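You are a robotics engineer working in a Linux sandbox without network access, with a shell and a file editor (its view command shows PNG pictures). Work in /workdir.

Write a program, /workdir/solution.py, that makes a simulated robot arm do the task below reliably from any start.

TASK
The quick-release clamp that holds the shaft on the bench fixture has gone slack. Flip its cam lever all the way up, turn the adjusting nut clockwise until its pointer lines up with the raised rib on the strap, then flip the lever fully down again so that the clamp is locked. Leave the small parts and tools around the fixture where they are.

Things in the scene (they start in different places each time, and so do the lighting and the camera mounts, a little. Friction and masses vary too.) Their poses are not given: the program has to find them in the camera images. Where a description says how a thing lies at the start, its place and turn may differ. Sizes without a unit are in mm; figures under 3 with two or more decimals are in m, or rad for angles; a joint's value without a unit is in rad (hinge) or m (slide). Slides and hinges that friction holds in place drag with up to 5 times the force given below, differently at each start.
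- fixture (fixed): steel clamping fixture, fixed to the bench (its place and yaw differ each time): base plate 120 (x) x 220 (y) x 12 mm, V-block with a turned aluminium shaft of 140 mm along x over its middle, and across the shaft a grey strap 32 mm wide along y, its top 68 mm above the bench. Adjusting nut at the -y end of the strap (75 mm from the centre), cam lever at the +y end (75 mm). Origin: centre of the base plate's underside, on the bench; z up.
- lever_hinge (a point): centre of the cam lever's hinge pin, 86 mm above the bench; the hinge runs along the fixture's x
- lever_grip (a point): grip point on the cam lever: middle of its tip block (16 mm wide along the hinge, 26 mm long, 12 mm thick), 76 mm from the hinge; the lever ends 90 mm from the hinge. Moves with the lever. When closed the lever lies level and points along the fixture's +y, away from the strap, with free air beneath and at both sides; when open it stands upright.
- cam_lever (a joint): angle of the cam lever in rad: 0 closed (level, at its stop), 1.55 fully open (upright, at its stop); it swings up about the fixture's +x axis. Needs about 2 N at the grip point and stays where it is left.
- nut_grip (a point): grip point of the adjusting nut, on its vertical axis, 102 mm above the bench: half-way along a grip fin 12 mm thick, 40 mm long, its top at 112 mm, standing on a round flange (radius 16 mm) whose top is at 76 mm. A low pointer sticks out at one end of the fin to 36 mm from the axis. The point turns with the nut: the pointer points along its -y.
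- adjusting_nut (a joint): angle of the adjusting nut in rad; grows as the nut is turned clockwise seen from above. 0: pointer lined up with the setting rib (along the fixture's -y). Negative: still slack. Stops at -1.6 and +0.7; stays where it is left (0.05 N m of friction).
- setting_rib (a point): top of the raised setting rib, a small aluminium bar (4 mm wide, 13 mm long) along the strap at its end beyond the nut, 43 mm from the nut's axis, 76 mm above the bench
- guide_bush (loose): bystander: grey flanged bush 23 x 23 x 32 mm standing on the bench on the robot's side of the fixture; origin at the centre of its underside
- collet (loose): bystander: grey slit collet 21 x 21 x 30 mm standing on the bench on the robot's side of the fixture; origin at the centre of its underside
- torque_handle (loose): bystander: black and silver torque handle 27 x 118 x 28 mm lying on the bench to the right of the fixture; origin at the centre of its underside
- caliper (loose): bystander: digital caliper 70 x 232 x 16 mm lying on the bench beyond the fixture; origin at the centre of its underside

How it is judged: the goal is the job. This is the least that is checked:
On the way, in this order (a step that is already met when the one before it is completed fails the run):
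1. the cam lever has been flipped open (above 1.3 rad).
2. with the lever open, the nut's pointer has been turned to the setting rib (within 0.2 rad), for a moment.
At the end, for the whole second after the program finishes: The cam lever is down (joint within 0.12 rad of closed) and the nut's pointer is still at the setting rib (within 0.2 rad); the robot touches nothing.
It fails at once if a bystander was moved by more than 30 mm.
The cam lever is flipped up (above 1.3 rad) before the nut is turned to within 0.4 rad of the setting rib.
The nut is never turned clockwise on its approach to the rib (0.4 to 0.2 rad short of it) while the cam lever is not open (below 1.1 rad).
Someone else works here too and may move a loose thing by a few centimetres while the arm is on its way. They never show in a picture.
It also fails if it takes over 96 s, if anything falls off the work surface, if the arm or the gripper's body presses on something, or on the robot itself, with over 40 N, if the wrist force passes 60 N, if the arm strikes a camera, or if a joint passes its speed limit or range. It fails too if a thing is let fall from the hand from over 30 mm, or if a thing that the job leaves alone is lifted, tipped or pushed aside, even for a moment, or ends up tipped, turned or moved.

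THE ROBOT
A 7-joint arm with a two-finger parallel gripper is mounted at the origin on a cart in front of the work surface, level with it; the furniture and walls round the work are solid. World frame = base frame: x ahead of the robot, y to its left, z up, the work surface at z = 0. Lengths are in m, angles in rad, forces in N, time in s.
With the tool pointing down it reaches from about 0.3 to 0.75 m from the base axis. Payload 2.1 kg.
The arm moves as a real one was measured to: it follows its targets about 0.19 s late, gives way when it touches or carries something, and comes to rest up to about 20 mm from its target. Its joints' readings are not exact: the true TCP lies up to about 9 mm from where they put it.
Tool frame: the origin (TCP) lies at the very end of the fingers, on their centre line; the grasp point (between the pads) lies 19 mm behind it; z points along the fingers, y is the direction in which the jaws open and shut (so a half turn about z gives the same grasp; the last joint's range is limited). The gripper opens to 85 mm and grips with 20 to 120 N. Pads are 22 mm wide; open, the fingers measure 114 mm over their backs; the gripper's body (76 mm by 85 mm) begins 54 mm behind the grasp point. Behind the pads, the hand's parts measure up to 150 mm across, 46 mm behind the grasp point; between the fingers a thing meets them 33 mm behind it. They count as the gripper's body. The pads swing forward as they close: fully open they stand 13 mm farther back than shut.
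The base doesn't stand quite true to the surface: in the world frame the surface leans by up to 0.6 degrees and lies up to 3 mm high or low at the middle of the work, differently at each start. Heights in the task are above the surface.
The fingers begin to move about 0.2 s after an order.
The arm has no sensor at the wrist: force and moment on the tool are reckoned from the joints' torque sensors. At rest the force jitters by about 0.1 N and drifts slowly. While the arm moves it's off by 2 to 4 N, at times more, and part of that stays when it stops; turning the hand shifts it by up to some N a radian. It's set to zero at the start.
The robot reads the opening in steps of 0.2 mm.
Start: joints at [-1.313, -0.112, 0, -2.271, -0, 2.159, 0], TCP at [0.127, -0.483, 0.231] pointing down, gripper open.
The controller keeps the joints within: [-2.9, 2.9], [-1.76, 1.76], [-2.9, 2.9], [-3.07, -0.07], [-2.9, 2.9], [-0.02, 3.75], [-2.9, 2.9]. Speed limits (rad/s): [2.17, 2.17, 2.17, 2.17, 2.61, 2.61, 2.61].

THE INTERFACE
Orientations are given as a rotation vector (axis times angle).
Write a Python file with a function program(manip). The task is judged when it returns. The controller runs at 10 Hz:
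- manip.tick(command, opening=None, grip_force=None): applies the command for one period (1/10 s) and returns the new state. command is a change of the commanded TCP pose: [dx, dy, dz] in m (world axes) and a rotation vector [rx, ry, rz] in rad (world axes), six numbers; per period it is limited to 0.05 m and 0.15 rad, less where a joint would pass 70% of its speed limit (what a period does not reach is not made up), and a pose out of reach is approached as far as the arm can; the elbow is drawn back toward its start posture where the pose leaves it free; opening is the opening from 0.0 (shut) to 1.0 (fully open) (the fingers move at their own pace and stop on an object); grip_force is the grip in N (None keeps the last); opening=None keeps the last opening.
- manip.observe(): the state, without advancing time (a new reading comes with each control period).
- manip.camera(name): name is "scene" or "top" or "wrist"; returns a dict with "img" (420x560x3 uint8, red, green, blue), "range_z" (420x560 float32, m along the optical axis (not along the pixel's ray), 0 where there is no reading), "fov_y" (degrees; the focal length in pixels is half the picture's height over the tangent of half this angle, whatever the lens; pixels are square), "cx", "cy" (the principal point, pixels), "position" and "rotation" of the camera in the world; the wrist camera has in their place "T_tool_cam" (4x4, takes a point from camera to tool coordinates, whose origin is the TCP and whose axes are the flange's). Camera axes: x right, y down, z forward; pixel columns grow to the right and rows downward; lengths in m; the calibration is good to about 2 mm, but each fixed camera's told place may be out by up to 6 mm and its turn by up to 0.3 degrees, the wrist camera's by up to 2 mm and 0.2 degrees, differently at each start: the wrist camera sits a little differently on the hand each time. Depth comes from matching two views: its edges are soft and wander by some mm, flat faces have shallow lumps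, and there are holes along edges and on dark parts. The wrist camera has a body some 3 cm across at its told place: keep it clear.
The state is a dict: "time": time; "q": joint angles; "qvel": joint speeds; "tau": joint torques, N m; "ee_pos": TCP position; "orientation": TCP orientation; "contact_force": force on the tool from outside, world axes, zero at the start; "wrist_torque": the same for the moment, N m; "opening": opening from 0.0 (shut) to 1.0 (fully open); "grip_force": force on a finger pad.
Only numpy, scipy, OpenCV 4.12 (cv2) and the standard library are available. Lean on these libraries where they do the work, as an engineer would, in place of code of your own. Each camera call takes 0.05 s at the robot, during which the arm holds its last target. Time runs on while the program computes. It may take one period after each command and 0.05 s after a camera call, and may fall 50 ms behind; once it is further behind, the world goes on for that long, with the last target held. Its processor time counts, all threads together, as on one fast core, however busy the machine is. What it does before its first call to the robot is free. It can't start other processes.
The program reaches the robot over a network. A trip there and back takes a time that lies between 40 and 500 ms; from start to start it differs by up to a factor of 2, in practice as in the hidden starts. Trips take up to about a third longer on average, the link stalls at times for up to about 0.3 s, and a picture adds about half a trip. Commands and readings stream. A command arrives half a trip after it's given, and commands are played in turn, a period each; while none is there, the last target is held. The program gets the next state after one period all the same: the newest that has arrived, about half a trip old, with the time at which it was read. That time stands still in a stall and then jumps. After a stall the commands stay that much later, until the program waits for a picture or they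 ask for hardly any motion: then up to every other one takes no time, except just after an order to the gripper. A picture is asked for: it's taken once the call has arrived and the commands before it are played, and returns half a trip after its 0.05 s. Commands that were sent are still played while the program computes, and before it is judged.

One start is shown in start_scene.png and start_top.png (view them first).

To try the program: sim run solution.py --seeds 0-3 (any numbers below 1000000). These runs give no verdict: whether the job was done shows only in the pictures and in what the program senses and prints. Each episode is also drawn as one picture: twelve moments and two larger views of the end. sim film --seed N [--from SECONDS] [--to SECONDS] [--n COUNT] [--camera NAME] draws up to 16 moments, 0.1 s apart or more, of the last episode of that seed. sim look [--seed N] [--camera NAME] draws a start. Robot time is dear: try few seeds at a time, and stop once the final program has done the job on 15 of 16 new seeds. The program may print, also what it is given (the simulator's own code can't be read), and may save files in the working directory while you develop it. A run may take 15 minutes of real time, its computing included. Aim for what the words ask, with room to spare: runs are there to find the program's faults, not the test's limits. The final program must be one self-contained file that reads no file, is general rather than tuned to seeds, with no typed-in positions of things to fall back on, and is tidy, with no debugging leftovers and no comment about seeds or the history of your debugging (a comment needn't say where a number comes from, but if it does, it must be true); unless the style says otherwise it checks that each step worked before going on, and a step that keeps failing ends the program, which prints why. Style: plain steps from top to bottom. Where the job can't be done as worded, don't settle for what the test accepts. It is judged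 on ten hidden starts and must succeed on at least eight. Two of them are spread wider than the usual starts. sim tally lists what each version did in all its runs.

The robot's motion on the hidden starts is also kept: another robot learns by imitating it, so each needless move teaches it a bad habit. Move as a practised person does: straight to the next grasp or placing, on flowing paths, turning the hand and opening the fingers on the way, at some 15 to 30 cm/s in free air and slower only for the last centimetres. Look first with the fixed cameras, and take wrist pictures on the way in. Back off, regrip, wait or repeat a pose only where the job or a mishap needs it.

View /workdir/start_scene.png

View /workdir/start_top.png

```bash
cd /workdir; ls -la; sim --help; sim run --help; sim look --help; nproc; python3 -c "import matplotlib; print(1)"
```

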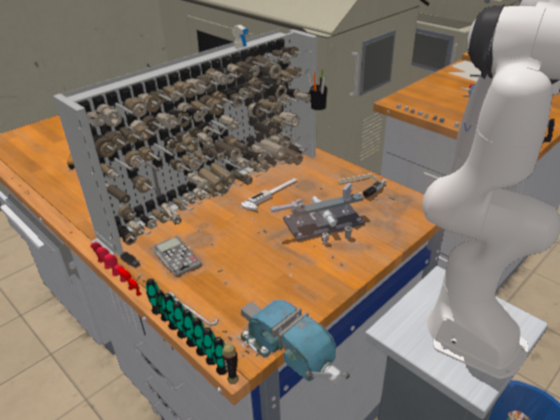

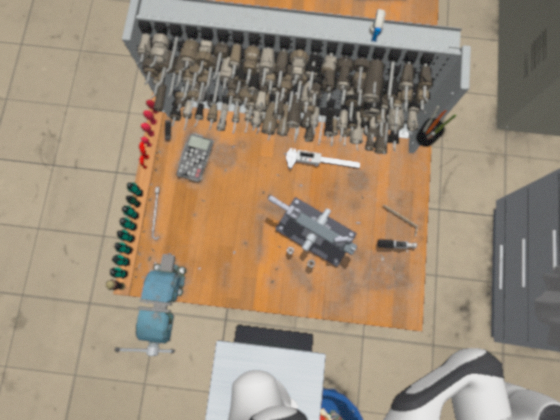

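```text
total 664
drwxr-xr-x  3 agent agent   4096 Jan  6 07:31 .
drwxr-xr-x 23 root  root    4096 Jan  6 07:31 ..
drwxr-xr-x  2 agent agent   4096 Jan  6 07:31 pics
-rw-r--r--  1 agent agent 318532 Jan  1  1970 start_scene.png
-rw-r--r--  1 agent agent 345459 Jan  1  1970 start_top.png
usage: sim [-h] {run,look,film,tally} ...

positional arguments:
  {run,look,film,tally}

options:
  -h, --help            show this help message and exit
usage: sim run [-h] [--seeds SEEDS] [--film] program

positional arguments:
  program

options:
  -h, --help     show this help message and exit
  --seeds SEEDS
  --film
usage: sim look [-h] [--seed SEED] [--camera CAMERA]

options:
  -h, --help       show this help message and exit
  --seed SEED
  --camera CAMERA
4
Traceback (most recent call last):
  File "<string>", line 1, in <module>
    import matplotlib; print(1)
    ^^^^^^^^^^^^^^^^^
ModuleNotFoundError: No module named 'matplotlib'
```

```bash
cd /workdir; mkdir -p d; cat > cap.py <<'E'
import pickle, time, numpy as np
def program(manip):
    s=manip.observe()
    out={'s':s}
    for n in ('top','scene','wrist'):
        out[n]=manip.camera(n)
        print(n,{k:v for k,v in out[n].items() if k not in('img','range_z')}, manip.observe()['time'])
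    print(s)
    import os
    i=len([f for f in os.listdir('/workdir/d') if f.startswith('cap')])
    pickle.dump(out,open('/workdir/d/cap%d.pkl'%i,'wb'))
E
sim run cap.py --seeds 0-5; ls d pics; sim look --seed 1 --camera wrist; sim film --help
```

```text
seed 0: ran (2.18 s)
  peaks (forces smoothed over 0.04 s; joint_speed as a share of its limit): {'wrist_N': 0.09, 'joint_speed': 0.0}
  printed:
    top {'fov_y': 48.848677664169635, 'cx': 281.0379856637798, 'cy': 204.73032063347142, 'position': array([0.26321228, 0.01052383, 1.37470207]), 'rotation': array([-2.10150097,  2.11143743, -0.22246675])} 0.2
    scene {'fov_y': 45.58112544015432, 'cx': 289.2908685871139, 'cy': 205.9557470724633, 'position': array([-0.28767036,  0.82306448,  0.88913463]), 'rotation': array([-0.8919263 ,  2.34306216, -1.20839748])} 0.5333
    wrist {'fov_y': 62.905791699650116, 'cx': 277.68243913860755, 'cy': 209.37257057486246, 'T_tool_cam': array([[ 6.08658592e-04,  9.63913432e-01,  2.66215185e-01,
            -6.66395672e-02],
           [-9.99999318e-01,  3.21241154e-04,  1.12318729e-03,
            -5.41169738e-03],
           [ 9.97136043e-04, -2.66215687e-01,  9.63912970e-01,
            -1.42731582e-01],
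           [ 0.00000000e+00,  0.00000000e+00,  0.00000000e+00,
             1.00000000e+00]])} 0.8
    {'time': 0.0, 'q': array([-1.31300232e+00, -1.08198269e-01,  4.12522125e-06, -2.27006560e+00,
           -8.72213621e-07,  2.15918633e+00,  3.90674291e-06]), 'qvel': array([-6.07385166e-04,  4.12316308e-04, -3.43716526e-04,  1.41194492e-04,
            2.45737713e-04,  7.97886300e-04,  1.03838489e-05]), 'tau': array([-5.87605358e-02, -2.64399773e+01, -1.43481286e-01,  2.26573878e+01,
            5.77253008e-01,  2.50667327e+00, -4.63844409e-03]), 'ee_pos': array([ 0.12746739, -0.48344492,  0.22994531]), 'orientation': array([-2.48726171,  1.91646799,  0.0033353 ]), 'contact_force': array([0., 0., 0.]), 'wrist_torque': array([-0.00342416, -0.00221487, -0.00515048]), 'grip_force': 0.0, 'opening': 1.0}
seed 1: ran (1.94 s)
  peaks (forces smoothed over 0.04 s; joint_speed as a share of its limit): {'wrist_N': 0.06, 'joint_speed': 0.0}
  printed:
    top {'fov_y': 48.848677664169635, 'cx': 281.0379856637798, 'cy': 204.73032063347142, 'position': array([0.27408129, 0.00823382, 1.3694686 ]), 'rotation': array([-2.10877173,  2.14835386, -0.2001107 ])} 0.1583
    scene {'fov_y': 45.58112544015432, 'cx': 289.2908685871139, 'cy': 205.9557470724633, 'position': array([-0.26430469,  0.84687078,  0.89042199]), 'rotation': array([-0.9556363 ,  2.32285371, -1.21306098])} 0.375
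    wrist {'fov_y': 62.905791699650116, 'cx': 277.68243913860755, 'cy': 209.37257057486246, 'T_tool_cam': array([[ 6.08658592e-04,  9.63913432e-01,  2.66215185e-01,
            -6.66395298e-02],
           [-9.99999318e-01,  3.21241154e-04,  1.12318729e-03,
            -5.41193309e-03],
           [ 9.97136043e-04, -2.66215687e-01,  9.63912970e-01,
            -1.42730894e-01],
           [ 0.00000000e+00,  0.00000000e+00,  0.00000000e+00,
             1.00000000e+00]])} 0.575
    {'time': 0.0, 'q': array([-1.31299944e+00, -1.08202193e-01,  5.00815848e-07, -2.27006976e+00,
            5.38178697e-08,  2.15919431e+00, -1.12402741e-06]), 'qvel': array([-5.86244130e-04, -2.00861898e-04,  3.39249662e-04, -6.89252821e-05,
            2.65860294e-04,  7.34345897e-04,  3.12685266e-04]), 'tau': array([ 1.97005210e-01, -2.65087558e+01,  1.43468520e-01,  2.26542893e+01,
            6.01601978e-01,  2.50818859e+00, -5.88611835e-03]), 'ee_pos': array([ 0.12746746, -0.48344579,  0.22994609]), 'orientation': array([-2.48726836,  1.9164656 ,  0.00332456]), 'contact_force': array([0., 0., 0.]), 'wrist_torque': array([ 0.00508255, -0.01162863,  0.00344045]), 'grip_force': 0.0, 'opening': 1.0}
seed 2: ran (2.04 s)
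  peaks (forces smoothed over 0.04 s; joint_speed as a share of its limit): {'wrist_N': 0.05, 'joint_speed': 0.0}
  printed:
    top {'fov_y': 48.848677664169635, 'cx': 281.0379856637798, 'cy': 204.73032063347142, 'position': array([ 0.24656666, -0.00972392,  1.39515529]), 'rotation': array([-2.07702532,  2.13196742, -0.20990084])} 0.175
    scene {'fov_y': 45.58112544015432, 'cx': 289.2908685871139, 'cy': 205.9557470724633, 'position': array([-0.29405999,  0.82151088,  0.89398483]), 'rotation': array([-0.9430962 ,  2.32845673, -1.20889109])} 0.4333
    wrist {'fov_y': 62.905791699650116, 'cx': 277.68243913860755, 'cy': 209.37257057486246, 'T_tool_cam': array([[ 6.08658592e-04,  9.63913432e-01,  2.66215185e-01,
            -6.66403022e-02],
           [-9.99999318e-01,  3.21241154e-04,  1.12318729e-03,
            -5.41394236e-03],
           [ 9.97136043e-04, -2.66215687e-01,  9.63912970e-01,
            -1.42730918e-01],
           [ 0.00000000e+00,  0.00000000e+00,  0.00000000e+00,
             1.00000000e+00]])} 0.675
    {'time': 0.0, 'q': array([-1.31299625e+00, -1.08194041e-01,  2.07612728e-06, -2.27006543e+00,
           -2.96251343e-06,  2.15919523e+00,  5.57030371e-07]), 'qvel': array([ 4.00037779e-04, -4.05765011e-04,  9.27248977e-04, -1.13551075e-03,
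            5.68650088e-05, -1.64946382e-04,  4.13731594e-04]), 'tau': array([ -0.11881362, -26.41685711,  -0.23486747,  22.66424194,
             0.58415863,   2.51027665,  -0.0327956 ]), 'ee_pos': array([ 0.12746953, -0.48344656,  0.22994405]), 'orientation': array([-2.4872732 ,  1.9164599 ,  0.00333074]), 'contact_force': array([0., 0., 0.]), 'wrist_torque': array([ 0.00128002,  0.00667796, -0.00363707]), 'grip_force': 0.0, 'opening': 1.0}
seed 3: ran (2.09 s)
  peaks (forces smoothed over 0.04 s; joint_speed as a share of its limit): {'wrist_N': 0.05, 'joint_speed': 0.0}
  printed:
    top {'fov_y': 48.848677664169635, 'cx': 281.0379856637798, 'cy': 204.73032063347142, 'position': array([ 0.25048746, -0.00446424,  1.38610523]), 'rotation': array([-2.09544152,  2.12298264, -0.21166705])} 0.1917
    scene {'fov_y': 45.58112544015432, 'cx': 289.2908685871139, 'cy': 205.9557470724633, 'position': array([-0.29177269,  0.83681337,  0.88648866]), 'rotation': array([-0.96970306,  2.30825478, -1.22798043])} 0.45
    wrist {'fov_y': 62.905791699650116, 'cx': 277.68243913860755, 'cy': 209.37257057486246, 'T_tool_cam': array([[ 6.08658592e-04,  9.63913432e-01,  2.66215185e-01,
            -6.66397570e-02],
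           [-9.99999318e-01,  3.21241154e-04,  1.12318729e-03,
            -5.41245632e-03],
           [ 9.97136043e-04, -2.66215687e-01,  9.63912970e-01,
            -1.42731045e-01],
           [ 0.00000000e+00,  0.00000000e+00,  0.00000000e+00,
             1.00000000e+00]])} 0.725
    {'time': 0.0, 'q': array([-1.31299820e+00, -1.08204926e-01, -2.62790363e-07, -2.27006729e+00,
            3.52010398e-06,  2.15919263e+00,  1.53304056e-06]), 'qvel': array([ 0.0001596 ,  0.00042039, -0.00029144, -0.00025549, -0.00014196,
           -0.00107128, -0.00044799]), 'tau': array([-2.66037884e-01, -2.65541075e+01, -4.12301755e-01,  2.25858524e+01,
            5.79263895e-01,  2.51241521e+00,  9.58627597e-04]), 'ee_pos': array([ 0.12746854, -0.4834464 ,  0.22994842]), 'orientation': array([-2.48726428,  1.91647059,  0.00331734]), 'contact_force': array([0., 0., 0.]), 'wrist_torque': array([-0.00338266, -0.0047025 , -0.00719094]), 'grip_force': 0.0, 'opening': 1.0}
seed 4: ran (2.04 s)
  peaks (forces smoothed over 0.04 s; joint_speed as a share of its limit): {'wrist_N': 0.06, 'joint_speed': 0.0}
  printed:
    top {'fov_y': 48.848677664169635, 'cx': 281.0379856637798, 'cy': 204.73032063347142, 'position': array([0.27296426, 0.00810095, 1.36853543]), 'rotation': array([-2.0345369 ,  2.18655077, -0.22698141])} 0.1833
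    scene {'fov_y': 45.58112544015432, 'cx': 289.2908685871139, 'cy': 205.9557470724633, 'position': array([-0.27110005,  0.8517909 ,  0.91226165]), 'rotation': array([-0.95603961,  2.33820727, -1.21856968])} 0.4333
    wrist {'fov_y': 62.905791699650116, 'cx': 277.68243913860755, 'cy': 209.37257057486246, 'T_tool_cam': array([[ 6.08658592e-04,  9.63913432e-01,  2.66215185e-01,
            -6.66392720e-02],
           [-9.99999318e-01,  3.21241154e-04,  1.12318729e-03,
            -5.41131500e-03],
           [ 9.97136043e-04, -2.66215687e-01,  9.63912970e-01,
            -1.42730770e-01],
           [ 0.00000000e+00,  0.00000000e+00,  0.00000000e+00,
             1.00000000e+00]])} 0.6833
    {'time': 0.0, 'q': array([-1.31299893e+00, -1.08204979e-01,  1.55400072e-06, -2.27006608e+00,
            6.33847585e-07,  2.15919291e+00, -4.26716894e-06]), 'qvel': array([-2.17374085e-04, -2.31164288e-04, -5.32034905e-04, -3.14153876e-05,
            1.17562070e-04, -2.17844901e-04,  4.18400647e-05]), 'tau': array([  0.15118567, -26.59891616,   0.05206868,  22.61194483,
             0.571598  ,   2.53057467,  -0.0400736 ]), 'ee_pos': array([ 0.12746868, -0.48344698,  0.22994902]), 'orientation': array([-2.48727478,  1.91646187,  0.00331791]), 'contact_force': array([0., 0., 0.]), 'wrist_torque': array([ 0.01335658, -0.00959325,  0.01434344]), 'grip_force': 0.0, 'opening': 1.0}
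seed 5: ran (2.0 s)
  peaks (forces smoothed over 0.04 s; joint_speed as a share of its limit): {'wrist_N': 0.05, 'joint_speed': 0.0}
  printed:
    top {'fov_y': 48.848677664169635, 'cx': 281.0379856637798, 'cy': 204.73032063347142, 'position': array([ 0.23961981, -0.00609936,  1.39320914]), 'rotation': array([-2.06101135,  2.13992376, -0.22475059])} 0.175
    scene {'fov_y': 45.58112544015432, 'cx': 289.2908685871139, 'cy': 205.9557470724633, 'position': array([-0.28075838,  0.84804542,  0.88958773]), 'rotation': array([-0.92945756,  2.30177346, -1.22621862])} 0.4083
    wrist {'fov_y': 62.905791699650116, 'cx': 277.68243913860755, 'cy': 209.37257057486246, 'T_tool_cam': array([[ 6.08658592e-04,  9.63913432e-01,  2.66215185e-01,
            -6.66403425e-02],
           [-9.99999318e-01,  3.21241154e-04,  1.12318729e-03,
            -5.41386455e-03],
           [ 9.97136043e-04, -2.66215687e-01,  9.63912970e-01,
            -1.42731298e-01],
           [ 0.00000000e+00,  0.00000000e+00,  0.00000000e+00,
             1.00000000e+00]])} 0.6333
    {'time': 0.0, 'q': array([-1.31299852e+00, -1.08192873e-01,  7.00691012e-07, -2.27006896e+00,
            8.43151842e-07,  2.15918811e+00, -5.05347102e-06]), 'qvel': array([-0.00025016, -0.00029784,  0.0003491 ,  0.00023481,  0.00055541,
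           -0.00108448, -0.00042667]), 'tau': array([-6.24968020e-02, -2.63921276e+01, -1.66974316e-01,  2.26467644e+01,
            5.68023479e-01,  2.50831130e+00,  6.20370426e-03]), 'ee_pos': array([ 0.12746754, -0.48344334,  0.22994125]), 'orientation': array([-2.48726525,  1.91645407,  0.00334224]), 'contact_force': array([0., 0., 0.]), 'wrist_torque': array([-0.00112878,  0.0030214 ,  0.00484333]), 'grip_force': 0.0, 'opening': 1.0}
6 run
d:
cap0.pkl
cap1.pkl
cap2.pkl
cap3.pkl
cap4.pkl
cap5.pkl

pics:
picture: /workdir/pics/look_1.png
usage: sim film [-h] [--seed SEED] [--from START] [--to STOP] [--n N]
                [--camera CAMERA]

options:
  -h, --help       show this help message and exit
  --seed SEED
  --from START
  --to STOP
  --n N
  --camera CAMERA
```

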